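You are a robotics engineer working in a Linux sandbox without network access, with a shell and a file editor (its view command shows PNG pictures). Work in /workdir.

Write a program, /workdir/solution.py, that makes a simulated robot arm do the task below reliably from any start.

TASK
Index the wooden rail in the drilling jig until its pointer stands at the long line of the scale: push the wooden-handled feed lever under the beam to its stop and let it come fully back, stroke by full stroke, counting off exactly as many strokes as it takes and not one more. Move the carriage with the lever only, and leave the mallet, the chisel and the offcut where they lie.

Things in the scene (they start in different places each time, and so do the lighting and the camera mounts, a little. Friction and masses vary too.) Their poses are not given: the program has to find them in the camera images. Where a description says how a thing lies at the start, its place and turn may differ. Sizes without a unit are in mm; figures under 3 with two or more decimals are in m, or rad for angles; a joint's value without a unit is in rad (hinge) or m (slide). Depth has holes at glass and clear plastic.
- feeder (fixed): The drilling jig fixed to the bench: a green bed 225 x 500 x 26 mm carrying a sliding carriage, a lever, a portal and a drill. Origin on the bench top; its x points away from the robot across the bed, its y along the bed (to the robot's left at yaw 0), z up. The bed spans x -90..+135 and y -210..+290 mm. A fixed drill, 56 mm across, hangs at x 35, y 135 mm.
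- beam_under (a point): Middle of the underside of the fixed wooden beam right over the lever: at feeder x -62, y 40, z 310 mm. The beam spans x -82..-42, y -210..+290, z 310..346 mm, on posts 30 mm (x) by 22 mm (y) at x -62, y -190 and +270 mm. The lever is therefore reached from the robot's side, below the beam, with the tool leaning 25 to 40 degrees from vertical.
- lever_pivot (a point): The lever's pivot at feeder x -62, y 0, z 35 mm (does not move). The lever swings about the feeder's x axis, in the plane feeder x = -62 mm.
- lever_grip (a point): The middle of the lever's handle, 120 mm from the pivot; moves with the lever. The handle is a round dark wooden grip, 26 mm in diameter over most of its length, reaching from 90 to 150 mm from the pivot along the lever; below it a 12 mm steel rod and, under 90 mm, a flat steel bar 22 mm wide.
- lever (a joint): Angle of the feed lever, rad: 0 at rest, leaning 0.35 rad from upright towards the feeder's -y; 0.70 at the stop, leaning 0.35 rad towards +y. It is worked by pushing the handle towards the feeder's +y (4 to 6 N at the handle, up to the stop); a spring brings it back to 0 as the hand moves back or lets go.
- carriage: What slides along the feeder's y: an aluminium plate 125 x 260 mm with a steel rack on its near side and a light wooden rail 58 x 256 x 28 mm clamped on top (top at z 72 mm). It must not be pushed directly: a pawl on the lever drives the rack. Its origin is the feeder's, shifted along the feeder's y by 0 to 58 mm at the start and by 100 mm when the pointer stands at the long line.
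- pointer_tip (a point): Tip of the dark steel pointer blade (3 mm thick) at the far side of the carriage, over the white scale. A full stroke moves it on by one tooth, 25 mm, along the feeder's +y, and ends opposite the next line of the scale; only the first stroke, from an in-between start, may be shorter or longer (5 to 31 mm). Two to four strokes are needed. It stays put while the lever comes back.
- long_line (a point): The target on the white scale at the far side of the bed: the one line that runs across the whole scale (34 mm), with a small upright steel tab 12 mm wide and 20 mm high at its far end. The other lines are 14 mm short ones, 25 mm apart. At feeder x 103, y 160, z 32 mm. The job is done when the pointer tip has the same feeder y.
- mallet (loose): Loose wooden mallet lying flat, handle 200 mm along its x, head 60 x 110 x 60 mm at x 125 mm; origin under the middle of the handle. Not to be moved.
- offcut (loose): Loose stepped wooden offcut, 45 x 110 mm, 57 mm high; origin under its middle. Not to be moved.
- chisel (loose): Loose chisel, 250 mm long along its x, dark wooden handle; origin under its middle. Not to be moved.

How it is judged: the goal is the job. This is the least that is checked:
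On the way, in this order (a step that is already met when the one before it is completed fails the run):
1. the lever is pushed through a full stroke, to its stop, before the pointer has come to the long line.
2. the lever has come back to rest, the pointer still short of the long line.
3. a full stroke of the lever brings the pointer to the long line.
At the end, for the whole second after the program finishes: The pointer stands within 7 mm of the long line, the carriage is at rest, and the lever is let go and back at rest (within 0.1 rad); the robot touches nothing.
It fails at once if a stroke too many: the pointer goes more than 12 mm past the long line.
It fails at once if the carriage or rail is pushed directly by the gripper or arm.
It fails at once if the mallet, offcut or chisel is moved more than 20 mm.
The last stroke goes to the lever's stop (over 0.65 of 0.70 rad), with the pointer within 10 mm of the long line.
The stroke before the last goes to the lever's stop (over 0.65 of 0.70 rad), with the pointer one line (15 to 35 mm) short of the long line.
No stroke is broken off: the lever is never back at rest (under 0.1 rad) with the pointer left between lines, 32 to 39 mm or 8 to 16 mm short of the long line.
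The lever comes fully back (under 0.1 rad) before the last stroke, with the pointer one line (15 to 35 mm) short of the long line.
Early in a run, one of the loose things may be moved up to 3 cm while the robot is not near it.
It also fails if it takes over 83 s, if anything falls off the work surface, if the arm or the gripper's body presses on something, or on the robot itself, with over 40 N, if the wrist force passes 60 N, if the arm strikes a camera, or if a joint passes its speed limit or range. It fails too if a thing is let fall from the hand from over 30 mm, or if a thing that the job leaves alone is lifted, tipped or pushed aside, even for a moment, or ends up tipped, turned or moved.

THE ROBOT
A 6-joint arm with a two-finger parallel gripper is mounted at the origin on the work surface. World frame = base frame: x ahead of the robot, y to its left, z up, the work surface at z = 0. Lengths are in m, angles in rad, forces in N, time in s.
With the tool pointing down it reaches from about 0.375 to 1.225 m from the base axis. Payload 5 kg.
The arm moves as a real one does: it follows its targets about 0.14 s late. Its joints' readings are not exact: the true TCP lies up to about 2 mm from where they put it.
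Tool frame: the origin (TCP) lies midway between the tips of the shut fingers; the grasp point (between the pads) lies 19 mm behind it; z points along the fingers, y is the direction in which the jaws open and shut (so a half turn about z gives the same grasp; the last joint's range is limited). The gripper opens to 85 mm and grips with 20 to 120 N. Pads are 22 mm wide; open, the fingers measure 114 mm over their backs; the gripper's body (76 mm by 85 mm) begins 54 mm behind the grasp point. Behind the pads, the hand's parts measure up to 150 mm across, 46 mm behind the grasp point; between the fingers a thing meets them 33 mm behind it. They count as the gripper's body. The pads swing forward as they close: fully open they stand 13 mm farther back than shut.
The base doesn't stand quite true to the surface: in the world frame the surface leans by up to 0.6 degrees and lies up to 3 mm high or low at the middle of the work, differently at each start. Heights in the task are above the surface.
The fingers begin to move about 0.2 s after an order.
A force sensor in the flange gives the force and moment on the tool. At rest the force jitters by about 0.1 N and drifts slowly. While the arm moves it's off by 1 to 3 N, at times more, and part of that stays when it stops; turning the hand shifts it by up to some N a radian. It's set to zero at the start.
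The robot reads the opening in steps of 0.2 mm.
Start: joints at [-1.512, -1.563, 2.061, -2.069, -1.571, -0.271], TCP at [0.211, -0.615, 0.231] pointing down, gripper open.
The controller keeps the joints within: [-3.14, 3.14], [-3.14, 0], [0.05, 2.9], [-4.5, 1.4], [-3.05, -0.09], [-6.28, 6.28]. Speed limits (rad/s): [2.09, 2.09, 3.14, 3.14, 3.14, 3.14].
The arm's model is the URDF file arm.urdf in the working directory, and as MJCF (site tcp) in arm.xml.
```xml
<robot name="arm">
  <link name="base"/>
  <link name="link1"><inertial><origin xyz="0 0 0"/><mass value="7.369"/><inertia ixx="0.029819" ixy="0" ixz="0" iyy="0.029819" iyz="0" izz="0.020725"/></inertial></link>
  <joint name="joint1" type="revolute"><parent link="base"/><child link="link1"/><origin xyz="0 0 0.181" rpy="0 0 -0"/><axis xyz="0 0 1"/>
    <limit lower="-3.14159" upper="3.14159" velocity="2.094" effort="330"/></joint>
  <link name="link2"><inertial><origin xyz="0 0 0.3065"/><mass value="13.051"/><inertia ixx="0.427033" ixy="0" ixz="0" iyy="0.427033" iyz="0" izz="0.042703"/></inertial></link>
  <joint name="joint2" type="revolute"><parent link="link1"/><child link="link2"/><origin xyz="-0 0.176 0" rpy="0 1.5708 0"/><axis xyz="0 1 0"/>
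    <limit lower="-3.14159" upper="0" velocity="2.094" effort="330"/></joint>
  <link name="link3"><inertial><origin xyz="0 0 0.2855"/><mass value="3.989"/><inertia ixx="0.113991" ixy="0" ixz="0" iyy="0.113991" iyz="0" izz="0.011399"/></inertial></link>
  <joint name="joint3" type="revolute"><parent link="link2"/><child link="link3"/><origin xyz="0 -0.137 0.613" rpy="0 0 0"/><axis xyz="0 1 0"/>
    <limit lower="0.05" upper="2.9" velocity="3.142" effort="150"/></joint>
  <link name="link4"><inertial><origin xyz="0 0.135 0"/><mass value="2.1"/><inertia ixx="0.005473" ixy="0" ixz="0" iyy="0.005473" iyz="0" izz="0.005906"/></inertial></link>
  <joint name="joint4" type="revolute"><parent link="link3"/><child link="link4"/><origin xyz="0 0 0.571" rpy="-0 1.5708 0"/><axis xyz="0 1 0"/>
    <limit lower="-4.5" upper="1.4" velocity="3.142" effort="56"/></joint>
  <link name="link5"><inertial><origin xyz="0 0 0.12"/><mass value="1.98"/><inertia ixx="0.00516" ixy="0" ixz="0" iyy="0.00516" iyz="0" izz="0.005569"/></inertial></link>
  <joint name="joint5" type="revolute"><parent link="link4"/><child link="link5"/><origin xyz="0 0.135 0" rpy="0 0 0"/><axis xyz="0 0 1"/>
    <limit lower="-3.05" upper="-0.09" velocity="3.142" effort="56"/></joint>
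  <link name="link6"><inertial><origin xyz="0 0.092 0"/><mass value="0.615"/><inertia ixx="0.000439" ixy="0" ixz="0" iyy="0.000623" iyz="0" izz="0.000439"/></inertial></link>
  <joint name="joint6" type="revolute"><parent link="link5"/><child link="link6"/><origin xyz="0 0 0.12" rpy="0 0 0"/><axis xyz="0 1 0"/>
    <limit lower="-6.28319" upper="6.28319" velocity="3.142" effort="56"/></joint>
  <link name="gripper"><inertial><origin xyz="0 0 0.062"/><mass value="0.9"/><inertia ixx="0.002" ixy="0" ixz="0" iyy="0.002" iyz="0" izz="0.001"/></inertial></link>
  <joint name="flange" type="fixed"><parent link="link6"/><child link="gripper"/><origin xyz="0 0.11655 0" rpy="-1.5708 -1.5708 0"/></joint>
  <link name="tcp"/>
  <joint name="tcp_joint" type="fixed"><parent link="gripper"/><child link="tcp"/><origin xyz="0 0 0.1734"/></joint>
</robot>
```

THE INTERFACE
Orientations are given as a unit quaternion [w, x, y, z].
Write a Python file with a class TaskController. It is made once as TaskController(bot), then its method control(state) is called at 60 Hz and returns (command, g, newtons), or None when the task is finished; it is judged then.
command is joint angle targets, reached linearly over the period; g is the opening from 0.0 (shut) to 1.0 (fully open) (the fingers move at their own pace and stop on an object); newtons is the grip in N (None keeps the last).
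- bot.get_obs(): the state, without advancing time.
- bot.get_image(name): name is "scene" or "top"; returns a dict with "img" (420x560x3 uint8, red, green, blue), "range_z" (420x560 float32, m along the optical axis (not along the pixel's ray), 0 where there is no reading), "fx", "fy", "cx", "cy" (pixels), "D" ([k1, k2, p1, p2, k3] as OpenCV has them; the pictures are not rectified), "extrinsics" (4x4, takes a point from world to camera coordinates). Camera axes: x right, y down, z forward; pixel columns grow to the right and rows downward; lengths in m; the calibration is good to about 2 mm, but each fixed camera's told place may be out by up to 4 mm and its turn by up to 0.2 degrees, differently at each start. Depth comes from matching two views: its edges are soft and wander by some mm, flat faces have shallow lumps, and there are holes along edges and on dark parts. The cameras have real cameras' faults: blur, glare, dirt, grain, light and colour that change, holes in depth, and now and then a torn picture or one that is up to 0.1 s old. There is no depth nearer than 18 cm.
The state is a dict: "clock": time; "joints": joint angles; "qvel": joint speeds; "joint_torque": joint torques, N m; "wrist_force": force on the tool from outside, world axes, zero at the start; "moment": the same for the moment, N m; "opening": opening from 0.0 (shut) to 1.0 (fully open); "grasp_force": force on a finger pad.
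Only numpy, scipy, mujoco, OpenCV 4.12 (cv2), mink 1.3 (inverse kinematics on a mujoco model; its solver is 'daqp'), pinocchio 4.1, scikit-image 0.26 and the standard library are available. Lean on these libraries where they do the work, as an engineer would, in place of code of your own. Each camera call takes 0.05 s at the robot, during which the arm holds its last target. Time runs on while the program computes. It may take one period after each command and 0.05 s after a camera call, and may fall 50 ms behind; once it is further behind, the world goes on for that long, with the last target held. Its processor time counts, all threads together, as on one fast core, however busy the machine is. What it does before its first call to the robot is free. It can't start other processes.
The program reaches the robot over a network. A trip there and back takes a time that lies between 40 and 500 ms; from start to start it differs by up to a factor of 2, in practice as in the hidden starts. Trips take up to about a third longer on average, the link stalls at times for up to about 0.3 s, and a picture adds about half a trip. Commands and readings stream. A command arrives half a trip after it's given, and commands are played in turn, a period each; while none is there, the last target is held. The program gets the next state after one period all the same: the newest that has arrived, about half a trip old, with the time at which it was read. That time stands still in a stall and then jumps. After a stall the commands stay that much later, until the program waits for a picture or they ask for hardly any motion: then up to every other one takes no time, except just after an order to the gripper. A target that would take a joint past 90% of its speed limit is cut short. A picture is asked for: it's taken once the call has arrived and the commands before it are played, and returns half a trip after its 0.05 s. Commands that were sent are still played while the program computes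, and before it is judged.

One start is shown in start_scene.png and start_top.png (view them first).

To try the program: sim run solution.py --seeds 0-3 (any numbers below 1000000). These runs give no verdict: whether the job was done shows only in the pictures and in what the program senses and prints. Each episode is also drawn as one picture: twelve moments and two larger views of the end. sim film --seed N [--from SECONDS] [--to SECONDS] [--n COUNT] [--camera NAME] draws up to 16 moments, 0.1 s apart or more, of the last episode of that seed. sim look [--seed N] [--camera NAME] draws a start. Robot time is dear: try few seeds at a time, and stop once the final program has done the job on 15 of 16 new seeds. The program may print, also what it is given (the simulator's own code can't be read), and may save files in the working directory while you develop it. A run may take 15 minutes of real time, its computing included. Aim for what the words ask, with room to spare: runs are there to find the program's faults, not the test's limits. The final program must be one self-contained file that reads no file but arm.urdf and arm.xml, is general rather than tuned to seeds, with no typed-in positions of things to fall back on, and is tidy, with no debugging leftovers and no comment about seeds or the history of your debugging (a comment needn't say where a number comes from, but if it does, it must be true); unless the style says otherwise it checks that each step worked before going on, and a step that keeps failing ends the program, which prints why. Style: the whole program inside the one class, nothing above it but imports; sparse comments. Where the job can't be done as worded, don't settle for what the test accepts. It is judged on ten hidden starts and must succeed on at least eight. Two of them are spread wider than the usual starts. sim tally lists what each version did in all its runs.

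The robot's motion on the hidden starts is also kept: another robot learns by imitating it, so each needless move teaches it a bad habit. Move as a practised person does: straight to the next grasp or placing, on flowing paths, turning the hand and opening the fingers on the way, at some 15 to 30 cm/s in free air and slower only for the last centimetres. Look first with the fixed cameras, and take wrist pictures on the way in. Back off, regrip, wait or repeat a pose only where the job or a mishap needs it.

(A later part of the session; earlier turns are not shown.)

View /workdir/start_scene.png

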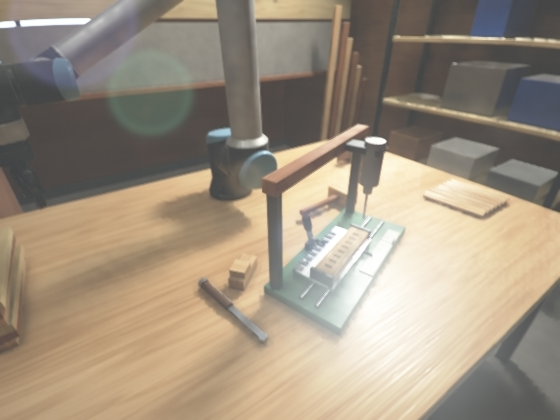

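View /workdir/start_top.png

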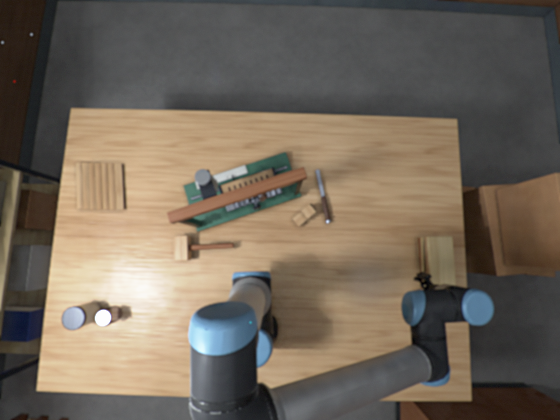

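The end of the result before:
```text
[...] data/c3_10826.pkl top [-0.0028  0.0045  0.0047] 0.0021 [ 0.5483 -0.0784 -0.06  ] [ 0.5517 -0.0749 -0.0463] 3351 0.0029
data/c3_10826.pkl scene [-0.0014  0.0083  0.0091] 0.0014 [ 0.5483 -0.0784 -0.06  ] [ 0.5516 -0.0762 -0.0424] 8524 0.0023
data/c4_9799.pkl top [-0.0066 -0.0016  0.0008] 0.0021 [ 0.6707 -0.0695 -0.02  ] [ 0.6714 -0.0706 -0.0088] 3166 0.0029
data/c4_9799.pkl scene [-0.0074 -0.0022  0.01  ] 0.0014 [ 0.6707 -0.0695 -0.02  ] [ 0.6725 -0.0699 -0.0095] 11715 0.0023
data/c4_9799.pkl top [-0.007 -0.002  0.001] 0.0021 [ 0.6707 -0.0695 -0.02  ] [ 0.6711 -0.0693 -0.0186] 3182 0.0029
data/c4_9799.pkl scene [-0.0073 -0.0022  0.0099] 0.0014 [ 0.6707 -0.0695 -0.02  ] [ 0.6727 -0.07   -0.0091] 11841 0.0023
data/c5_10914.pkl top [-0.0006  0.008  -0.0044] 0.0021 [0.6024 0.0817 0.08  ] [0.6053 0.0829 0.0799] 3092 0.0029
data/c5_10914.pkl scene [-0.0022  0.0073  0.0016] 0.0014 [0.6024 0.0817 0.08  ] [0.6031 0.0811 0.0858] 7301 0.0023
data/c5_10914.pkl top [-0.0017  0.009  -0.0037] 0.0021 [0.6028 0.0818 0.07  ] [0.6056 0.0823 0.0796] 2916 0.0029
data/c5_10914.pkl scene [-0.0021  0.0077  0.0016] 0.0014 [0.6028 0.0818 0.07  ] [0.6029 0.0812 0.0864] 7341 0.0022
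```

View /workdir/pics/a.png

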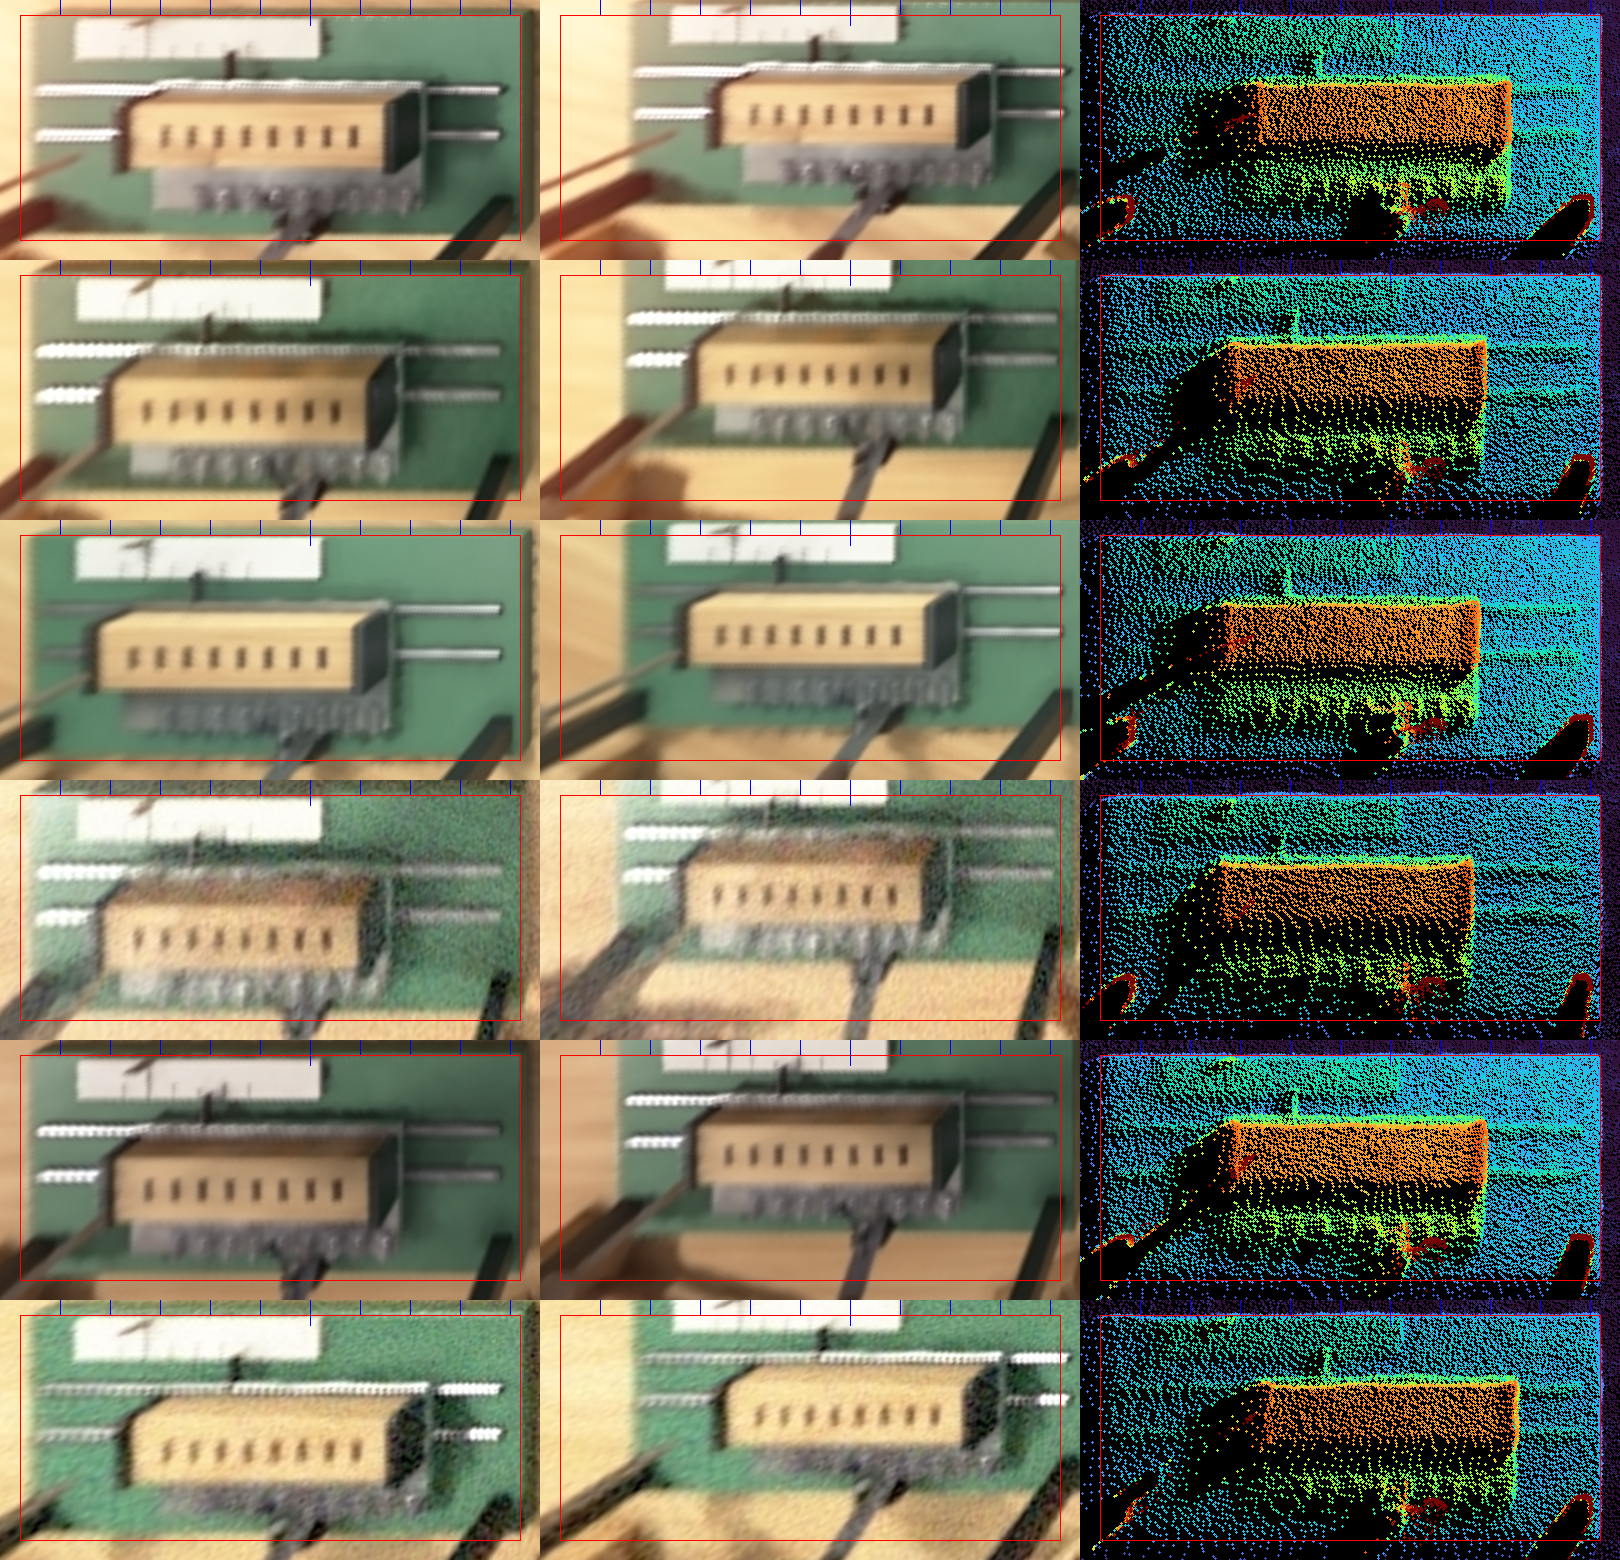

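```bash
cd /workdir; cat > kin.py <<'E'
import mujoco,mink,numpy as np,time
np.set_printoptions(precision=3,suppress=True,linewidth=200)
from scipy.spatial.transform import Rotation as Ro
m=mujoco.MjModel.from_xml_path('arm.xml');c=mink.Configuration(m)
q0=np.array([-1.512,-1.563,2.061,-2.069,-1.571,-0.271]);c.update(q0)
print(c.get_transform_frame_to_world('tcp','site').as_matrix())
t=mink.FrameTask('tcp','site',1,1)
for X,Y,yaw in[(.6,0,0),(.55,-.08,0),(.55,.08,.4),(.55,.08,-.4),(.55,-.1,-.4),(.5,0,0),(.5,0,.5),(.5,0,-.5),(.47,0,0),(.72,0,0)]:
  for a in(30,36):
    R=Ro.from_euler('z',yaw).as_matrix();A=np.radians(a);z=np.array([np.sin(A),0,-np.cos(A)]);y=np.array([0,1.,0])
    c.update(np.array([-.6,-1.7,2.6,-2.9,-1.3,-.5]))
    out=[]
    for p in([-.12,-.19,.18],[-.06,-.07,.13],[-.06,.02,.15]):
        T=np.eye(4);T[:3,:3]=R@np.c_[np.cross(y,z),y,z];T[:3,3]=R@p+[X,Y,0]
        t.set_target(mink.SE3.from_matrix(T));t0=time.time()
        for i in range(30):c.integrate_inplace(mink.solve_ik(c,[t],1,'daqp',damping=1e-3),1)
        out.append((c.q.round(2).tolist(),round(float(np.linalg.norm(t.compute_error(c))),4)))
    print(X,Y,yaw,a,*out)
print((time.time()-t0)/30)
E
python3 kin.py
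```

```text
[[ 0.324 -0.946 -0.     0.21 ]
 [-0.946 -0.324 -0.    -0.615]
 [ 0.     0.    -1.     0.231]
 [ 0.     0.     0.     1.   ]]
0.6 0 0 30 ([-0.98, -1.93, 2.61, -2.56, -1.14, 2.22], 0.0) ([-0.62, -1.72, 2.65, -2.94, -1.27, 2.58], 0.0) ([-0.4, -1.76, 2.64, -2.93, -1.37, 2.79], 0.0)
0.6 0 0 36 ([-1.05, -1.94, 2.67, -2.64, -1.04, 2.19], 0.0) ([-0.67, -1.69, 2.7, -3.1, -1.2, 2.57], 0.0) ([-0.44, -1.74, 2.7, -3.11, -1.32, 2.78], 0.0)
0.55 -0.08 0 30 ([-1.22, -1.94, 2.59, -2.42, -1.08, 1.97], 0.0) ([-0.89, -1.82, 2.68, -2.79, -1.17, 2.32], 0.0) ([-0.69, -1.92, 2.71, -2.78, -1.25, 2.52], 0.0)
0.55 -0.08 0 36 ([-1.29, -1.96, 2.63, -2.45, -0.97, 1.92], 0.0) ([-0.95, -1.81, 2.74, -2.9, -1.07, 2.29], 0.0) ([-0.75, -1.92, 2.77, -2.91, -1.16, 2.5], 0.0)
0.55 0.08 0.4 30 ([-0.9, -1.86, 2.53, -2.4, -1.07, 1.88], 0.0) ([-0.62, -1.79, 2.65, -2.72, -1.13, 2.19], 0.0) ([-0.46, -1.93, 2.7, -2.7, -1.18, 2.35], 0.0)
0.55 0.08 0.4 36 ([-0.96, -1.87, 2.57, -2.43, -0.96, 1.83], 0.0) ([-0.69, -1.79, 2.7, -2.82, -1.02, 2.15], 0.0) ([-0.53, -1.94, 2.76, -2.8, -1.08, 2.32], 0.0)
0.55 0.08 -0.4 30 ([-0.81, -2.53, 2.81, -2.34, -1.37, -3.5], 0.0) ([-0.25, -1.82, 2.74, -3.01, -1.65, -3.01], 0.0) ([0.01, -1.73, 2.61, -2.94, -1.77, -2.78], 0.0)
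0.55 0.08 -0.4 36 ([-0.89, -2.66, 2.86, -2.34, -1.29, -3.55], 0.0) ([-0.23, -1.76, 2.79, -3.22, -1.67, -3.01], 0.0) ([0.04, -1.68, 2.66, -3.12, -1.82, -2.78], 0.0)
0.55 -0.1 -0.4 30 ([-1.28, -2.26, 2.74, -2.41, -1.17, -3.95], 0.0) ([-0.78, -1.84, 2.74, -2.96, -1.39, -3.47], 0.0) ([-0.5, -1.82, 2.68, -2.96, -1.52, -3.22], 0.0)
0.55 -0.1 -0.4 36 ([-1.38, -2.33, 2.8, -2.42, -1.06, -4.02], 0.0) ([-0.81, -1.81, 2.8, -3.15, -1.33, -3.48], 0.0) ([-0.5, -1.78, 2.74, -3.15, -1.51, -3.23], 0.0)
0.5 0 0 30 ([-1.29, -2.26, 2.7, -2.17, -1.07, 1.89], 0.0) ([-0.84, -2.05, 2.8, -2.68, -1.19, 2.37], 0.0) ([-0.56, -2.1, 2.79, -2.71, -1.3, 2.64], 0.0)
0.5 0 0 36 ([-1.4, -2.32, 2.74, -2.11, -0.95, 1.78], 0.0) ([-0.93, -2.09, 2.86, -2.75, -1.08, 2.32], 0.0) ([-0.63, -2.13, 2.85, -2.82, -1.22, 2.61], 0.0)
0.5 0 0.5 30 ([-1.07, -1.81, 2.46, -2.22, -1.05, 1.57], 0.0) ([-0.89, -1.87, 2.64, -2.45, -1.06, 1.78], 0.0) ([-0.83, -2.13, 2.72, -2.3, -1.06, 1.85], 0.0)
0.5 0 0.5 36 ([-1.13, -1.81, 2.49, -2.2, -0.94, 1.5], 0.0) ([-0.96, -1.88, 2.68, -2.45, -0.95, 1.7], 0.0) ([-0.92, -2.18, 2.76, -2.26, -0.95, 1.75], 0.0)
0.5 0 -0.5 30 ([-1.52, -3.07, 2.77, -1.57, -1.13, -4.09], 0.0) ([-0.52, -2.03, 2.83, -2.89, -1.56, -3.16], 0.0) ([-0.18, -1.88, 2.71, -2.9, -1.73, -2.87], 0.0)
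0.5 0 -0.5 36 ([-1.54, -3.14, 2.79, -1.57, -1.04, -4.09], 0.0208) ([-0.52, -1.98, 2.89, -3.1, -1.56, -3.16], 0.0) ([-0.16, -1.83, 2.76, -3.1, -1.77, -2.86], 0.0)
0.47 0 0 30 ([-1.42, -2.37, 2.71, -1.99, -1.05, 1.75], 0.0) ([-0.95, -2.22, 2.83, -2.51, -1.15, 2.27], 0.0) ([-0.64, -2.27, 2.82, -2.56, -1.27, 2.57], 0.0)
0.47 0 0 36 ([-1.54, -2.45, 2.73, -1.87, -0.94, 1.61], 0.0) ([-1.06, -2.31, 2.88, -2.49, -1.03, 2.18], 0.0) ([-0.73, -2.35, 2.88, -2.6, -1.17, 2.52], 0.0)
0.72 0 0 30 ([-0.76, -1.65, 2.45, -2.76, -1.22, 2.46], 0.0) ([-0.48, -1.49, 2.44, -3.0, -1.34, 2.72], 0.0) ([-0.31, -1.52, 2.43, -2.98, -1.42, 2.87], 0.0)
0.72 0 0 36 ([-0.8, -1.64, 2.5, -2.9, -1.14, 2.45], 0.0) ([-0.5, -1.46, 2.49, -3.17, -1.28, 2.72], 0.0) ([-0.32, -1.5, 2.48, -3.16, -1.38, 2.88], 0.0)
0.00044179757436116536
```

```bash
cd /workdir; cat > exp1.py <<'E'
import sys;sys.path.insert(0,'/workdir')
import numpy as np,mujoco,mink,pickle
from scipy.spatial.transform import Rotation as Ro, Slerp
from scipy.interpolate import BPoly
E
sed -n '2,/^if __name__/p' per.py | grep -v '^if __name__' >> exp1.py; cat >> exp1.py <<'E'
import cv2
class TaskController:
    def __init__(s,bot):
        s.bot=bot;s.c=mink.Configuration(mujoco.MjModel.from_xml_path('arm.xml'));s.f=mink.Configuration(s.c.model)
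        s.task=mink.FrameTask('tcp','site',1,1);s.g=s.run();s.log=[];s.ims=[]
    def control(s,st):
        s.st=st;return next(s.g,None)
    def cmd(s,p,R):
        T=np.eye(4);T[:3,:3]=s.R@R;T[:3,3]=s.R@p+s.t;s.task.set_target(mink.SE3.from_matrix(T))
        for i in range(2):s.c.integrate_inplace(mink.solve_ik(s.c,[s.task],1,'daqp',damping=1e-6),1)
        s.f.update(s.st['joints']);m=(s.f.get_transform_frame_to_world('tcp','site').translation()-s.t)@s.R
        s.F=s.st['wrist_force']@s.R
        s.log.append([s.st['clock'],*p,*m,*s.F,s.st['opening'],s.st['grasp_force'],*(s.st['moment']@s.R)])
        return s.c.q.copy(),0.,120.
    def run(s):
        ps=[];cs=[]
        for n in('top','scene'):
            im=s.bot.get_image(n);s.ims.append(im);P,ok=cloud(im);P=P[ok];c,_=plane(P)
            if n=='top':p0=init(P,c)
            ps.append(fit(P,c,p0)[0]);cs.append(c)
        s.R,s.t=frame(np.mean(ps,0),np.mean(cs,0));print(ps,cs)
        s.c.update(s.st['joints']);T=s.c.get_transform_frame_to_world('tcp','site').as_matrix()
        P0=(T[:3,3]-s.t)@s.R;R0=s.R.T@T[:3,:3]
        A=np.radians(35);z=np.array([np.sin(A),0,-np.cos(A)]);y=np.array([0,-1.,0]);R1=np.c_[np.cross(y,z),y,z]
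        def tip(y):return np.array([-.059,y,.035+np.interp(y,[-.068,-.028,.014],[.092,.106,.112])])
        P3=tip(-.085);P2=P3+[-.09,-.09,.05];B=BPoly(np.array([P0,(2*P0+P2)/3,P2,P3])[:,None],[0,1]);S=Slerp([0,.9,1],Ro.from_matrix([R0,R1,R1]))
        for u in np.linspace(0,1,240):
            u=u*u*(3-2*u);yield s.cmd(B(u),S(u).as_matrix())
        for i in range(30):yield s.cmd(P3,R1)
        s.ims.append(s.bot.get_image('scene'))
        F0=s.F.copy();y=-.085
        for k in range(2):
            while F0[1]-s.F[1]<22 and y<.03:
                y+=(.04 if y<.002 else .005)/60;yield s.cmd(tip(y),R1)
            for i in range(40):yield s.cmd(tip(y),R1)
            s.ims.append(s.bot.get_image('scene'))
            while y>-.085:
                y-=.06/60;yield s.cmd(tip(y),R1)
            for i in range(30):yield s.cmd(tip(y),R1)
            s.ims.append(s.bot.get_image('scene'))
        pickle.dump((np.array(s.log),s.ims,s.R,s.t),open('/workdir/data/e1.pkl','wb'))
E
sim run exp1.py --seeds 0; ls pics; python3 -c "
import pickle,numpy as np
np.set_printoptions(precision=1,suppress=True,linewidth=200,threshold=100000)
L=pickle.load(open('data/e1.pkl','rb'))[0];L[:,1:7]*=1e3;L[:,10]*=85;print(L[::6,:12])"
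```

```text
seed 0: ran (26.01 s, 0.2 s of it while the program computed)
  peaks (forces smoothed over 0.04 s; joint_speed as a share of its limit): {'wrist_N': 33.91, 'joint_speed': 0.14}
  printed:
    [array([ 0.5506, -0.0758, -0.0512]), array([ 0.5515, -0.0766, -0.042 ])] [array([-0.0023,  0.0049,  0.0045]), array([-0.0015,  0.0083,  0.0092])]
seed 0 drawn, picture: /workdir/pics/film_7_0.png
1 run
a.png
film_7_0.png
[[   0.  -315.6 -552.6  228.9 -315.6 -552.6  228.9    0.     0.     0.    84.9    0. ]
 [   0.6 -315.3 -551.9  228.8 -315.5 -552.6  228.9   -0.1   -0.1   -0.1   84.9    0. ]
 [   0.7 -314.3 -549.8  228.5 -315.5 -552.6  228.9   -0.     0.     0.    84.9    0. ]
 [   0.8 -312.8 -546.4  228.1 -315.4 -552.3  228.9   -0.5   -0.4    0.2   84.9    0. ]
 [   0.9 -310.7 -541.6  227.4 -314.9 -551.2  228.7   -0.2   -0.5   -1.    71.7    0. ]
 [   1.  -308.  -535.6  226.6 -314.1 -549.2  228.4    1.2    0.4   -0.4   58.7    0. ]
 [   1.1 -304.8 -528.1  225.5 -312.3 -545.3  227.9   -0.1    0.3   -0.6   42.5    0. ]
 [   1.2 -300.9 -519.3  224.3 -310.1 -540.3  227.2   -0.7   -0.5   -0.7   26.8    0. ]
 [   1.3 -296.4 -509.2  222.9 -307.6 -534.5  226.4   -1.7   -0.4   -0.5   12.2    0. ]
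 [   1.4 -291.2 -497.7  221.3 -304.8 -528.3  225.6   -1.     0.9   -0.8    0.7    0. ]
 [   1.5 -285.5 -484.9  219.5 -300.3 -518.   224.2   -2.1    0.1    0.2    0.     0. ]
 [   1.6 -279.2 -470.8  217.4 -295.3 -506.8  222.6   -1.3   -0.6    0.8    0.     0. ]
 [   1.7 -272.2 -455.5  215.2 -290.  -495.1  220.9   -0.7    0.6   -0.8    0.     0. ]
 [   1.8 -264.7 -439.1  212.7 -284.7 -483.2  219.3   -1.9   -0.1   -0.2    0.     0. ]
 [   1.9 -256.6 -421.6  210.  -278.3 -469.   217.2   -0.7    0.3   -0.9    0.     0. ]
 [   2.  -248.1 -403.3  207.2 -271.3 -453.6  215.    -1.6    0.2   -1.8    0.     0. ]
 [   2.1 -239.  -384.1  204.1 -263.  -435.6  212.2   -3.5   -0.1   -0.3    0.     0. ]
 [   2.2 -229.6 -364.4  200.8 -254.8 -418.   209.6   -3.7    0.3   -0.7    0.     0. ]
 [   2.3 -219.8 -344.3  197.3 -246.1 -399.5  206.6   -3.2    1.5   -1.3    0.     0. ]
 [   2.4 -209.7 -324.   193.7 -238.6 -383.6  204.1   -3.6   -0.4   -1.5    0.     0. ]
 [   2.5 -199.3 -303.7  189.9 -227.5 -360.6  200.1   -7.8   -1.4   -1.1    0.     0. ]
 [   2.6 -188.9 -283.5  186.  -217.6 -340.5  196.7   -4.6   -1.4   -1.8    0.     0. ]
 [   2.7 -178.4 -263.6  181.9 -208.3 -321.9  193.3   -4.1   -0.3   -4.1    0.     0. ]
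 [   2.8 -167.9 -244.4  177.8 -198.  -301.6  189.5   -5.7   -0.7   -1.8    0.     0. ]
 [   2.9 -157.5 -225.8  173.6 -187.6 -281.5  185.6   -3.6   -2.    -2.8    0.     0. ]
 [   3.  -147.3 -208.1  169.3 -176.2 -260.1  181.1   -4.9   -2.8   -0.5    0.     0. ]
 [   3.1 -137.3 -191.4  165.1 -165.7 -241.   177.    -6.5   -2.1   -2.9    0.     0. ]
 [   3.2 -127.7 -175.8  160.9 -155.4 -222.7  172.7   -5.4   -3.2   -4.1    0.     0. ]
 [   3.3 -118.4 -161.4  156.7 -146.  -206.6  168.8   -4.9   -4.3   -3.8    0.     0. ]
 [   3.4 -109.7 -148.3  152.7 -135.3 -188.7  164.2   -7.2   -2.6   -2.2    0.     0. ]
 [   3.5 -101.4 -136.5  148.8 -127.4 -175.9  160.7   -6.2   -2.4   -4.8    0.     0. ]
 [   3.6  -93.8 -126.   145.1 -117.4 -160.4  156.3   -7.8   -4.    -5.5    0.     0. ]
 [   3.7  -86.8 -116.9  141.6 -108.1 -146.4  151.9   -7.2   -3.6   -4.     0.     0. ]
 [   3.8  -80.5 -108.9  138.4 -100.6 -135.8  148.4   -6.1   -4.1   -3.9    0.     0. ]
 [   3.9  -74.9 -102.3  135.6  -92.4 -124.6  144.5   -8.6   -3.6   -5.6    0.     0. ]
 [   4.   -70.1  -96.7  133.   -85.7 -115.7  140.9   -8.4   -4.1   -3.7    0.     0. ]
 [   4.1  -66.1  -92.3  130.9  -79.5 -108.   137.9   -7.    -6.7   -4.5    0.     0. ]
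 [   4.2  -62.9  -89.   129.2  -75.4 -103.   135.8   -6.4   -4.6   -4.2    0.     0. ]
 [   4.3  -60.7  -86.7  127.9  -69.8  -96.5  132.8   -8.4   -4.3   -4.7    0.     0. ]
 [   4.4  -59.3  -85.4  127.2  -65.9  -92.2  130.7   -7.8   -4.2   -4.5    0.     0. ]
 [   4.5  -59.   -85.   127.   -62.7  -88.7  129.    -7.2   -3.9   -4.8    0.     0. ]
 [   4.6  -59.   -85.   127.   -60.6  -86.6  127.8   -7.4   -4.1   -4.5    0.     0. ]
 [   4.7  -59.   -85.   127.   -59.5  -85.4  127.2   -7.2   -4.6   -4.2    0.     0. ]
 [   4.8  -59.   -85.   127.   -59.1  -85.1  127.1   -7.6   -4.7   -4.5    0.     0. ]
 [   4.9  -59.   -85.   127.   -59.   -85.   127.    -7.5   -4.3   -4.6    0.     0. ]
 [   5.   -59.   -84.3  127.   -59.   -85.   127.    -7.9   -4.5   -4.7    0.     0. ]
 [   5.3  -59.   -80.3  127.   -59.   -85.   127.    -7.9   -4.7   -4.5    0.     0. ]
 [   5.4  -59.   -76.3  127.   -59.   -84.6  127.    -7.6   -5.2   -4.8    0.     0. ]
 [   5.5  -59.   -72.3  127.   -59.   -82.4  127.    -7.4   -5.5   -4.     0.     0. ]
 [   5.6  -59.   -68.3  127.   -59.   -78.5  127.    -8.2   -4.3   -4.5    0.     0. ]
 [   5.7  -59.   -64.3  128.3  -59.   -74.6  127.    -6.5   -5.1   -3.     0.     0. ]
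 [   5.8  -59.   -60.3  129.7  -59.   -70.9  127.    -7.2   -5.    -4.5    0.     0. ]
 [   5.9  -59.   -56.3  131.1  -59.   -67.7  127.5   -8.5   -8.    -2.9   -0.     1.3]
 [   6.   -59.   -52.3  132.5  -58.9  -63.2  129.    -8.9   -6.8   -2.6   -0.     1.3]
 [   6.1  -59.   -48.3  133.9  -58.9  -59.2  130.4   -9.    -7.3   -2.8   -0.     1.3]
 [   6.2  -59.   -44.3  135.3  -58.9  -55.8  131.6   -9.    -8.    -2.8   -0.     1.3]
 [   6.3  -59.   -40.3  136.7  -58.9  -51.5  133.    -9.2   -7.4   -2.8   -0.     1.2]
 [   6.4  -59.   -36.3  138.1  -59.   -47.3  134.4   -8.8   -6.9   -5.3   -0.     1.1]
 [   6.5  -59.   -32.3  139.5  -59.   -43.7  135.6   -8.    -7.    -6.7   -0.     0.9]
 [   6.6  -59.   -28.3  140.9  -59.1  -39.6  136.8   -7.8   -5.8   -6.4   -0.     1. ]
 [   6.7  -59.   -24.3  141.5  -59.1  -34.9  138.5   -7.5   -6.9   -6.2   -0.     1. ]
 [   6.8  -59.   -20.3  142.1  -59.1  -30.9  139.9   -7.4   -6.7   -6.2   -0.     1. ]
 [   6.9  -59.   -16.3  142.7  -59.1  -27.   140.9   -7.3   -6.4   -5.6   -0.     1. ]
 [   7.   -59.   -12.3  143.2  -59.1  -23.7  141.5   -7.5   -6.9   -6.3   -0.     1. ]
 [   7.1  -59.    -8.3  143.8  -59.   -19.   142.2   -7.9   -6.4   -5.4   -0.     1. ]
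 [   7.2  -59.    -4.3  144.4  -59.1  -15.6  142.7   -7.7   -6.1   -6.4   -0.     1. ]
 [   7.3  -59.    -0.3  145.   -59.   -11.   143.4   -7.4   -7.3   -6.4   -0.     1. ]
 [   7.4  -59.     2.5  145.4  -59.1   -7.   143.9   -7.4   -6.8   -6.    -0.     1. ]
 [   7.5  -59.     3.   145.4  -59.    -3.   144.5   -7.1   -6.3   -5.9   -0.     1. ]
 [   7.6  -59.     3.5  145.5  -59.     0.4  145.    -7.6   -6.2   -6.7   -0.     1. ]
 [   7.7  -59.     4.   145.6  -59.1    2.1  145.3   -7.1   -6.3   -6.    -0.     1. ]
 [   7.8  -59.     4.5  145.6  -59.     3.   145.4   -7.5   -6.6   -5.5   -0.     1. ]
 [   7.9  -59.     5.   145.7  -59.     3.6  145.5   -7.    -6.4   -5.8   -0.     1. ]
 [   8.   -59.     5.5  145.8  -59.     4.1  145.5   -7.5   -7.2   -5.8   -0.     1. ]
 [   8.1  -59.     6.   145.9  -59.     4.5  145.6   -7.5   -6.8   -5.6   -0.     1.1]
 [   8.2  -59.     6.5  145.9  -59.     5.   145.7   -7.6   -7.2   -5.3   -0.     1.1]
 [   8.3  -59.     7.   146.   -59.     5.5  145.8   -7.5   -8.    -5.2   -0.     1.1]
 [   8.4  -59.     7.5  146.1  -59.     6.1  145.8   -8.1   -7.7   -5.4   -0.     1.1]
 [   8.5  -59.     8.   146.1  -59.     6.5  145.9   -7.9   -7.1   -5.7   -0.     1.1]
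 [   8.6  -59.     8.5  146.2  -59.     7.   146.    -7.7   -7.9   -5.8   -0.     1.1]
 [   8.7  -59.     9.   146.3  -59.     7.5  146.    -7.3   -7.2   -5.6   -0.     1.1]
 [   8.8  -59.     9.5  146.4  -59.     8.   146.1   -7.7   -7.1   -6.1   -0.     1.1]
 [   8.9  -59.    10.   146.4  -59.     8.5  146.2   -7.7   -7.3   -5.3   -0.     1.1]
 [   9.   -59.    10.5  146.5  -59.     9.   146.3   -7.8   -7.8   -5.2   -0.     1.1]
 [   9.1  -59.    11.   146.6  -59.     9.5  146.3   -8.    -7.9   -5.9   -0.     1.1]
 [   9.2  -59.    11.5  146.6  -59.    10.   146.4   -8.    -7.4   -5.7   -0.     1.1]
 [   9.3  -59.    12.   146.7  -59.    10.5  146.5   -7.6   -7.2   -5.4   -0.     1.1]
 [   9.4  -59.    12.5  146.8  -59.    10.9  146.6   -7.7   -9.    -6.2   -0.     1.8]
 [   9.5  -59.    13.   146.9  -59.1   11.5  146.6   -7.1   -9.3   -6.9   -0.     1.8]
 [   9.6  -59.    13.5  146.9  -59.1   11.9  146.7   -7.3   -9.    -6.1   -0.     1.8]
 [   9.7  -59.    14.   147.   -59.1   12.2  146.7   -7.9   -9.7   -6.9   -0.     1.8]
 [   9.8  -59.    14.5  147.   -59.1   12.7  146.8   -7.6   -9.6   -6.2   -0.     1.8]
 [   9.9  -59.    15.   147.   -59.1   13.2  146.9   -7.7   -9.4   -6.2   -0.     1.8]
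 [  10.   -59.    15.5  147.   -59.1   13.7  146.9   -7.8   -9.1   -6.7   -0.     1.8]
 [  10.1  -59.    16.   147.   -59.1   14.3  146.9   -7.3   -9.1   -6.6   -0.     1.8]
 [  10.2  -59.    16.5  147.   -59.1   14.6  146.9   -7.8   -8.9   -6.4   -0.     1.8]
 [  10.3  -59.    17.   147.   -59.1   15.2  146.9   -7.6   -9.1   -5.9   -0.     1.8]
 [  10.4  -59.    17.5  147.   -59.    15.7  147.    -7.3   -9.2   -6.2   -0.     1.8]
 [  10.5  -59.    18.   147.   -59.1   16.2  147.    -7.6   -9.1   -6.5   -0.     1.8]
 [  10.6  -59.    18.5  147.   -59.1   16.7  146.9   -7.4   -9.5   -5.8   -0.     1.8]
 [  10.7  -59.    19.   147.   -59.1   17.2  147.    -7.5   -9.2   -5.4   -0.     1.8]
 [  10.8  -59.    19.5  147.   -59.1   17.7  146.9   -7.9   -9.4   -6.    -0.     1.8]
 [  10.9  -59.    20.   147.   -59.1   18.2  147.    -7.4   -9.1   -6.3   -0.     1.8]
 [  11.   -59.    20.5  147.   -59.    18.6  147.    -7.5  -12.    -7.4   -0.     2.9]
 [  11.1  -59.    21.   147.   -59.1   18.9  147.    -7.9  -15.1   -8.9   -0.     4. ]
 [  11.2  -59.    21.5  147.   -59.1   19.3  147.    -7.5  -17.7  -10.2   -0.     5.3]
 [  11.3  -59.    22.   147.   -59.1   19.7  147.    -7.4  -21.3  -11.8   -0.     6.3]
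 [  11.4  -59.    22.5  147.   -59.1   20.   147.    -7.3  -23.8  -12.3   -0.     7.4]
 [  11.5  -59.    23.   147.   -59.1   20.4  147.    -7.   -26.9  -13.3   -0.     8.6]
 [  11.6  -59.    23.   147.   -59.1   20.7  147.1   -8.   -29.5  -12.8   -0.     9.8]
 [  11.7  -59.    23.   147.   -59.1   21.   147.1   -7.1  -32.   -14.6   -0.    10.7]
 [  11.8  -59.    23.   147.   -59.1   21.3  147.1   -6.3  -34.8  -16.5   -0.    11.7]
 [  11.9  -59.    23.   147.   -59.1   21.3  147.1   -5.9  -35.2  -16.5   -0.    11.8]
 [  12.   -59.    23.   147.   -59.1   21.4  147.1   -5.9  -35.4  -16.8   -0.    11.8]
 [  12.1  -59.    23.   147.   -59.1   21.3  147.1   -6.1  -35.   -16.8   -0.    11.7]
 [  12.4  -59.    21.   147.   -59.1   21.3  147.1   -6.   -34.6  -16.5   -0.    11.7]
 [  12.5  -59.    15.   147.   -59.1   21.3  147.1   -5.9  -35.2  -16.7   -0.    11.7]
 [  12.6  -59.     9.   146.3  -59.1   20.3  147.1   -8.2  -22.9  -10.3   -0.     7.7]
 [  12.7  -59.     3.   145.4  -58.9   17.   147.1   -8.5   -5.5   -1.    -0.     1.3]
 [  12.8  -59.    -3.   144.6  -58.8   11.6  146.8   -8.6   -5.6   -1.4   -0.     1.1]
 [  12.9  -59.    -9.   143.7  -58.8    5.9  146.1   -7.7   -6.    -2.    -0.     1.1]
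 [  13.   -59.   -15.   142.9  -58.8    0.1  145.3   -7.1   -6.1   -1.6   -0.     1.1]
 [  13.1  -59.   -21.   142.   -58.8   -5.9  144.5   -7.1   -6.8   -2.1   -0.     1.1]
 [  13.2  -59.   -27.   141.1  -58.8  -10.9  143.8   -7.8   -6.6   -2.3   -0.     1.1]
 [  13.3  -59.   -33.   139.2  -58.8  -17.9  142.7   -7.4   -5.9   -2.2   -0.     1.1]
 [  13.4  -59.   -39.   137.2  -58.8  -23.9  141.9   -8.3   -5.    -2.    -0.     1.1]
 [  13.5  -59.   -45.   135.1  -58.8  -29.4  140.7   -7.6   -4.8   -3.4   -0.     1. ]
 [  13.6  -59.   -51.   133.   -58.8  -35.9  138.5   -8.2   -6.7   -3.6   -0.     1. ]
 [  13.7  -59.   -57.   130.9  -58.9  -40.9  136.8   -8.4   -5.9   -3.1   -0.     1. ]
 [  13.8  -59.   -63.   128.8  -58.9  -47.4  134.5   -8.9   -7.1   -2.9   -0.     1. ]
 [  13.9  -59.   -69.   127.   -58.9  -52.9  132.6   -8.3   -7.5   -2.8   -0.     1. ]
 [  14.   -59.   -75.   127.   -58.9  -59.4  130.3   -8.3   -6.1   -3.1   -0.     1. ]
 [  14.1  -59.   -81.   127.   -58.9  -65.5  128.2   -6.9   -5.1   -6.    -0.     0.8]
 [  14.2  -59.   -85.   127.   -59.1  -70.2  127.1   -8.    -3.5   -5.4   -0.     0.2]
 [  14.3  -59.   -85.   127.   -59.   -76.6  127.    -7.3   -4.1   -4.1    0.     0. ]
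 [  14.4  -59.   -85.   127.   -59.   -82.2  127.    -7.3   -5.    -5.6    0.     0. ]
 [  14.5  -59.   -85.   127.   -59.   -84.6  127.1   -7.5   -4.5   -4.5    0.     0. ]
 [  14.6  -59.   -85.   127.   -59.   -84.9  127.    -7.5   -4.6   -5.     0.     0. ]
 [  14.9  -59.   -83.7  127.   -59.   -85.   127.    -7.5   -4.5   -4.8    0.     0. ]
 [  15.   -59.   -79.7  127.   -59.   -85.   127.    -7.3   -4.3   -4.7    0.     0. ]
 [  15.1  -59.   -75.7  127.   -59.   -84.5  127.    -8.2   -4.4   -4.6    0.     0. ]
 [  15.2  -59.   -71.7  127.   -59.   -81.4  127.    -6.7   -4.    -4.8    0.     0. ]
 [  15.3  -59.   -67.7  127.1  -59.   -77.2  127.    -7.1   -5.2   -5.1    0.     0. ]
 [  15.4  -59.   -63.7  128.5  -59.   -73.4  127.    -6.9   -3.9   -4.1    0.     0. ]
 [  15.5  -59.   -59.7  129.9  -59.   -70.2  127.    -7.5   -5.3   -5.     0.     0.1]
 [  15.7  -59.   -55.7  131.3  -58.9  -65.8  128.1   -7.6   -8.2   -3.7   -0.     1.3]
 [  15.7  -59.   -51.7  132.7  -58.9  -62.8  129.1   -7.8   -7.3   -2.7   -0.     1.3]
 [  15.8  -59.   -47.7  134.1  -58.9  -58.2  130.7   -8.9   -7.    -2.9   -0.     1.3]
 [  15.9  -59.   -43.7  135.5  -58.9  -54.6  132.    -8.4   -6.7   -3.3   -0.     1.3]
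 [  16.1  -59.   -39.7  136.9  -58.9  -50.1  133.5   -8.6   -7.7   -3.7   -0.     1.2]
 [  16.1  -59.   -35.7  138.3  -59.   -46.7  134.6   -7.8   -6.8   -5.4   -0.     1.1]
 [  16.2  -59.   -31.7  139.7  -59.   -42.   136.1   -6.7   -7.9   -6.9   -0.     1.4]
 [  16.4  -59.   -27.7  141.   -59.1  -38.2  137.3   -7.7   -8.    -7.4   -0.     1.5]
 [  16.4  -59.   -23.7  141.6  -59.1  -36.3  138.    -8.4   -8.2   -7.6   -0.     1.5]
 [  16.5  -59.   -19.7  142.2  -59.1  -30.7  139.9   -7.6   -6.9   -7.5   -0.     1.5]
 [  16.6  -59.   -15.7  142.8  -59.1  -27.6  140.8   -7.5   -7.7   -7.5   -0.     1.6]
 [  16.7  -59.   -11.7  143.3  -59.1  -24.5  141.4   -7.3   -7.7   -7.6   -0.     1.6]
 [  16.9  -59.    -7.7  143.9  -59.1  -20.3  142.    -7.2   -8.1   -6.8   -0.     1.7]
 [  16.9  -59.    -3.7  144.5  -59.1  -16.4  142.5   -7.4   -9.2   -7.9   -0.     1.7]
 [  17.   -59.     0.3  145.   -59.1  -12.7  143.1   -7.7   -8.8   -6.1   -0.     1.7]
 [  17.1  -59.     2.6  145.4  -59.1   -8.8  143.7   -7.3   -7.7   -6.7   -0.     1.8]
 [  17.2  -59.     3.1  145.4  -59.1   -4.7  144.3   -7.5   -9.2   -6.8   -0.     1.8]
 [  17.3  -59.     3.6  145.5  -59.1   -0.8  144.8   -7.5   -8.9   -7.3   -0.     1.8]
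 [  17.4  -59.     4.1  145.6  -59.1    1.7  145.2   -7.9   -9.3   -7.4   -0.     1.8]
 [  17.6  -59.     4.6  145.7  -59.1    2.7  145.4   -7.8   -9.1   -7.9   -0.     1.8]
 [  17.6  -59.     5.1  145.7  -59.1    3.3  145.4   -7.7   -9.1   -7.8   -0.     1.8]
 [  17.8  -59.     5.6  145.8  -59.1    3.8  145.5   -8.3   -8.7   -7.4   -0.     1.8]
 [  17.8  -59.     6.1  145.9  -59.1    4.2  145.5   -7.7   -8.7   -7.    -0.     1.8]
 [  17.9  -59.     6.6  145.9  -59.1    4.8  145.6   -7.8   -8.3   -6.9   -0.     1.8]
 [  18.1  -59.     7.1  146.   -59.1    5.3  145.7   -7.4   -8.8   -6.5   -0.     1.8]
 [  18.1  -59.     7.6  146.1  -59.1    5.8  145.8   -7.4   -8.8   -6.9   -0.     1.8]
 [  18.2  -59.     8.1  146.2  -59.1    6.3  145.9   -8.2   -9.3   -7.    -0.     1.8]
 [  18.3  -59.     8.6  146.2  -59.1    6.7  145.9   -7.3   -9.6   -6.9   -0.     1.8]
 [  18.4  -59.     9.1  146.3  -59.1    6.9  145.9   -7.8   -9.    -6.4   -0.     1.8]
 [  18.6  -59.     9.6  146.4  -59.1    7.8  146.1   -7.6   -8.9   -6.3   -0.     1.8]
 [  18.6  -59.    10.1  146.4  -59.1    8.3  146.1   -7.7   -8.7   -7.2   -0.     1.8]
 [  18.8  -59.    10.6  146.5  -59.1    8.7  146.2   -7.9   -9.1   -7.    -0.     1.8]
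 [  18.8  -59.    11.1  146.6  -59.1    9.2  146.3   -8.1   -8.8   -7.3   -0.     1.8]
 [  18.9  -59.    11.6  146.7  -59.1    9.7  146.3   -7.2   -9.1   -7.1   -0.     1.8]
 [  19.   -59.    12.1  146.7  -59.1   10.2  146.4   -7.5   -9.5   -6.9   -0.     1.8]
 [  19.1  -59.    12.6  146.8  -59.1   10.7  146.5   -7.7   -9.3   -6.8   -0.     1.8]
 [  19.2  -59.    13.1  146.9  -59.1   11.2  146.6   -8.1   -8.6   -6.6   -0.     1.8]
 [  19.4  -59.    13.6  146.9  -59.1   11.7  146.6   -7.9   -9.2   -7.3   -0.     1.8]
 [  19.4  -59.    14.1  147.   -59.1   12.1  146.7   -7.9   -8.7   -6.6   -0.     1.8]
 [  19.6  -59.    14.6  147.   -59.1   12.7  146.8   -7.5   -9.    -7.1   -0.     1.8]
 [  19.6  -59.    15.1  147.   -59.1   13.2  146.9   -7.5   -8.5   -6.2   -0.     1.8]
 [  19.7  -59.    15.6  147.   -59.1   13.6  146.9   -7.6   -8.8   -5.8   -0.     1.8]
 [  19.8  -59.    16.1  147.   -59.1   14.2  146.9   -7.7   -8.9   -6.8   -0.     1.8]
 [  19.9  -59.    16.6  147.   -59.1   14.6  147.    -7.6   -9.2   -6.2   -0.     1.8]
 [  20.1  -59.    17.1  147.   -59.1   15.2  147.    -8.    -8.9   -6.4   -0.     1.8]
 [  20.1  -59.    17.6  147.   -59.1   15.7  147.    -7.4   -9.2   -6.1   -0.     1.8]
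 [  20.2  -59.    18.1  147.   -59.1   16.2  147.    -7.8   -9.    -6.4   -0.     1.8]
 [  20.4  -59.    18.6  147.   -59.1   16.7  146.9   -7.7   -9.3   -6.6   -0.     1.8]
 [  20.4  -59.    19.1  147.   -59.    17.2  147.    -7.5   -9.3   -6.6   -0.     1.8]
 [  20.6  -59.    19.6  147.   -59.    17.7  147.    -7.3   -9.5   -6.8   -0.     1.8]
 [  20.6  -59.    20.1  147.   -59.1   18.2  146.9   -6.9   -9.8   -6.8   -0.     1.8]
 [  20.7  -59.    20.6  147.   -59.    18.6  147.    -7.5  -11.8   -7.6   -0.     2.8]
 [  20.9  -59.    21.1  147.   -59.1   19.   147.    -7.3  -15.2   -8.2   -0.     4.1]
 [  20.9  -59.    21.6  147.   -59.1   19.3  147.    -7.6  -17.9   -9.7   -0.     5.1]
 [  21.1  -59.    22.1  147.   -59.1   19.6  147.    -7.1  -20.8  -11.    -0.     6.3]
 [  21.1  -59.    22.6  147.   -59.1   20.   147.    -6.9  -23.2  -11.6   -0.     7.4]
 [  21.2  -59.    23.1  147.   -59.1   20.3  147.    -6.4  -26.5  -13.1   -0.     8.5]
 [  21.3  -59.    23.2  147.   -59.1   20.6  147.1   -7.3  -28.5  -12.2   -0.     9.6]
 [  21.4  -59.    23.2  147.   -59.1   20.9  147.1   -6.8  -30.8  -14.1   -0.    10.6]
 [  21.5  -59.    23.2  147.   -59.1   21.3  147.    -6.5  -34.6  -16.3   -0.    11.8]
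 [  21.6  -59.    23.2  147.   -59.1   21.4  147.1   -6.3  -35.6  -17.2   -0.    12.2]
 [  21.7  -59.    23.2  147.   -59.1   21.5  147.1   -6.2  -36.1  -17.1   -0.    12.2]
 [  21.8  -59.    23.2  147.   -59.1   21.5  147.1   -5.8  -35.6  -16.9   -0.    12.1]
 [  21.9  -59.    22.2  147.   -59.1   21.5  147.1   -5.9  -35.6  -16.8   -0.    12.1]
 [  22.1  -59.    16.2  147.   -59.1   21.5  147.1   -6.3  -35.4  -17.1   -0.    12.1]
 [  22.1  -59.    10.2  146.5  -59.1   21.5  147.1   -6.3  -35.4  -17.1   -0.    12.1]
 [  22.4  -59.     4.2  145.6  -59.1   21.5  147.1   -5.7  -35.3  -16.7   -0.    12.1]
 [  22.5  -59.    -1.8  144.7  -59.1   20.1  147.    -8.3  -21.4   -9.7   -0.     7.3]
 [  22.6  -59.    -7.8  143.9  -58.9   17.2  147.1   -9.6   -5.6   -1.3   -0.     1.3]
 [  22.7  -59.   -13.8  143.   -58.8   11.3  146.8   -8.5   -5.9   -1.5   -0.     1.1]
 [  22.8  -59.   -19.8  142.2  -58.8    4.8  146.    -7.2   -4.8   -2.2   -0.     1.1]
 [  22.9  -59.   -25.8  141.3  -58.8   -1.2  145.1   -8.6   -4.4   -2.1   -0.     1.1]
 [  23.   -59.   -31.8  139.7  -58.8   -7.2  144.3   -8.3   -6.    -2.2   -0.     1.1]
 [  23.1  -59.   -37.8  137.6  -58.8  -13.2  143.4   -7.1   -5.4   -2.1   -0.     1.1]
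 [  23.2  -59.   -43.8  135.5  -58.8  -19.2  142.5   -7.8   -5.5   -1.9   -0.     1.1]
 [  23.3  -59.   -49.8  133.4  -58.8  -25.2  141.7   -7.3   -5.7   -2.1   -0.     1. ]
 [  23.4  -59.   -55.8  131.3  -58.8  -30.2  140.4   -7.5   -5.6   -2.3   -0.     1. ]
 [  23.5  -59.   -61.8  129.2  -58.8  -35.7  138.6   -7.9   -5.1   -2.9   -0.     1. ]
 [  23.6  -59.   -67.8  127.1  -58.9  -43.2  136.    -7.4   -6.    -2.9   -0.     1. ]
 [  23.7  -59.   -73.8  127.   -58.9  -48.7  134.    -8.    -6.4   -2.5   -0.     1. ]
 [  23.8  -59.   -79.8  127.   -58.9  -53.7  132.3   -6.9   -6.    -3.2   -0.     1. ]
 [  23.9  -59.   -85.8  127.   -58.9  -61.2  129.6   -6.6   -6.3   -4.2   -0.     1. ]
 [  24.   -59.   -85.8  127.   -59.   -67.1  127.8   -7.9   -5.2   -6.8   -0.     0.8]
 [  24.1  -59.   -85.8  127.   -59.1  -68.5  127.4   -8.3   -4.9   -7.7   -0.     0.8]
 [  24.1  -59.   -85.8  127.   -59.1  -68.5  127.4   -8.3   -4.9   -7.7   -0.     0.8]
 [  24.3  -59.   -85.8  127.   -59.   -83.9  127.    -7.3   -5.4   -3.8    0.     0. ]
 [  24.4  -59.   -85.8  127.   -59.   -85.4  127.1   -7.4   -4.5   -3.9    0.     0. ]]
```

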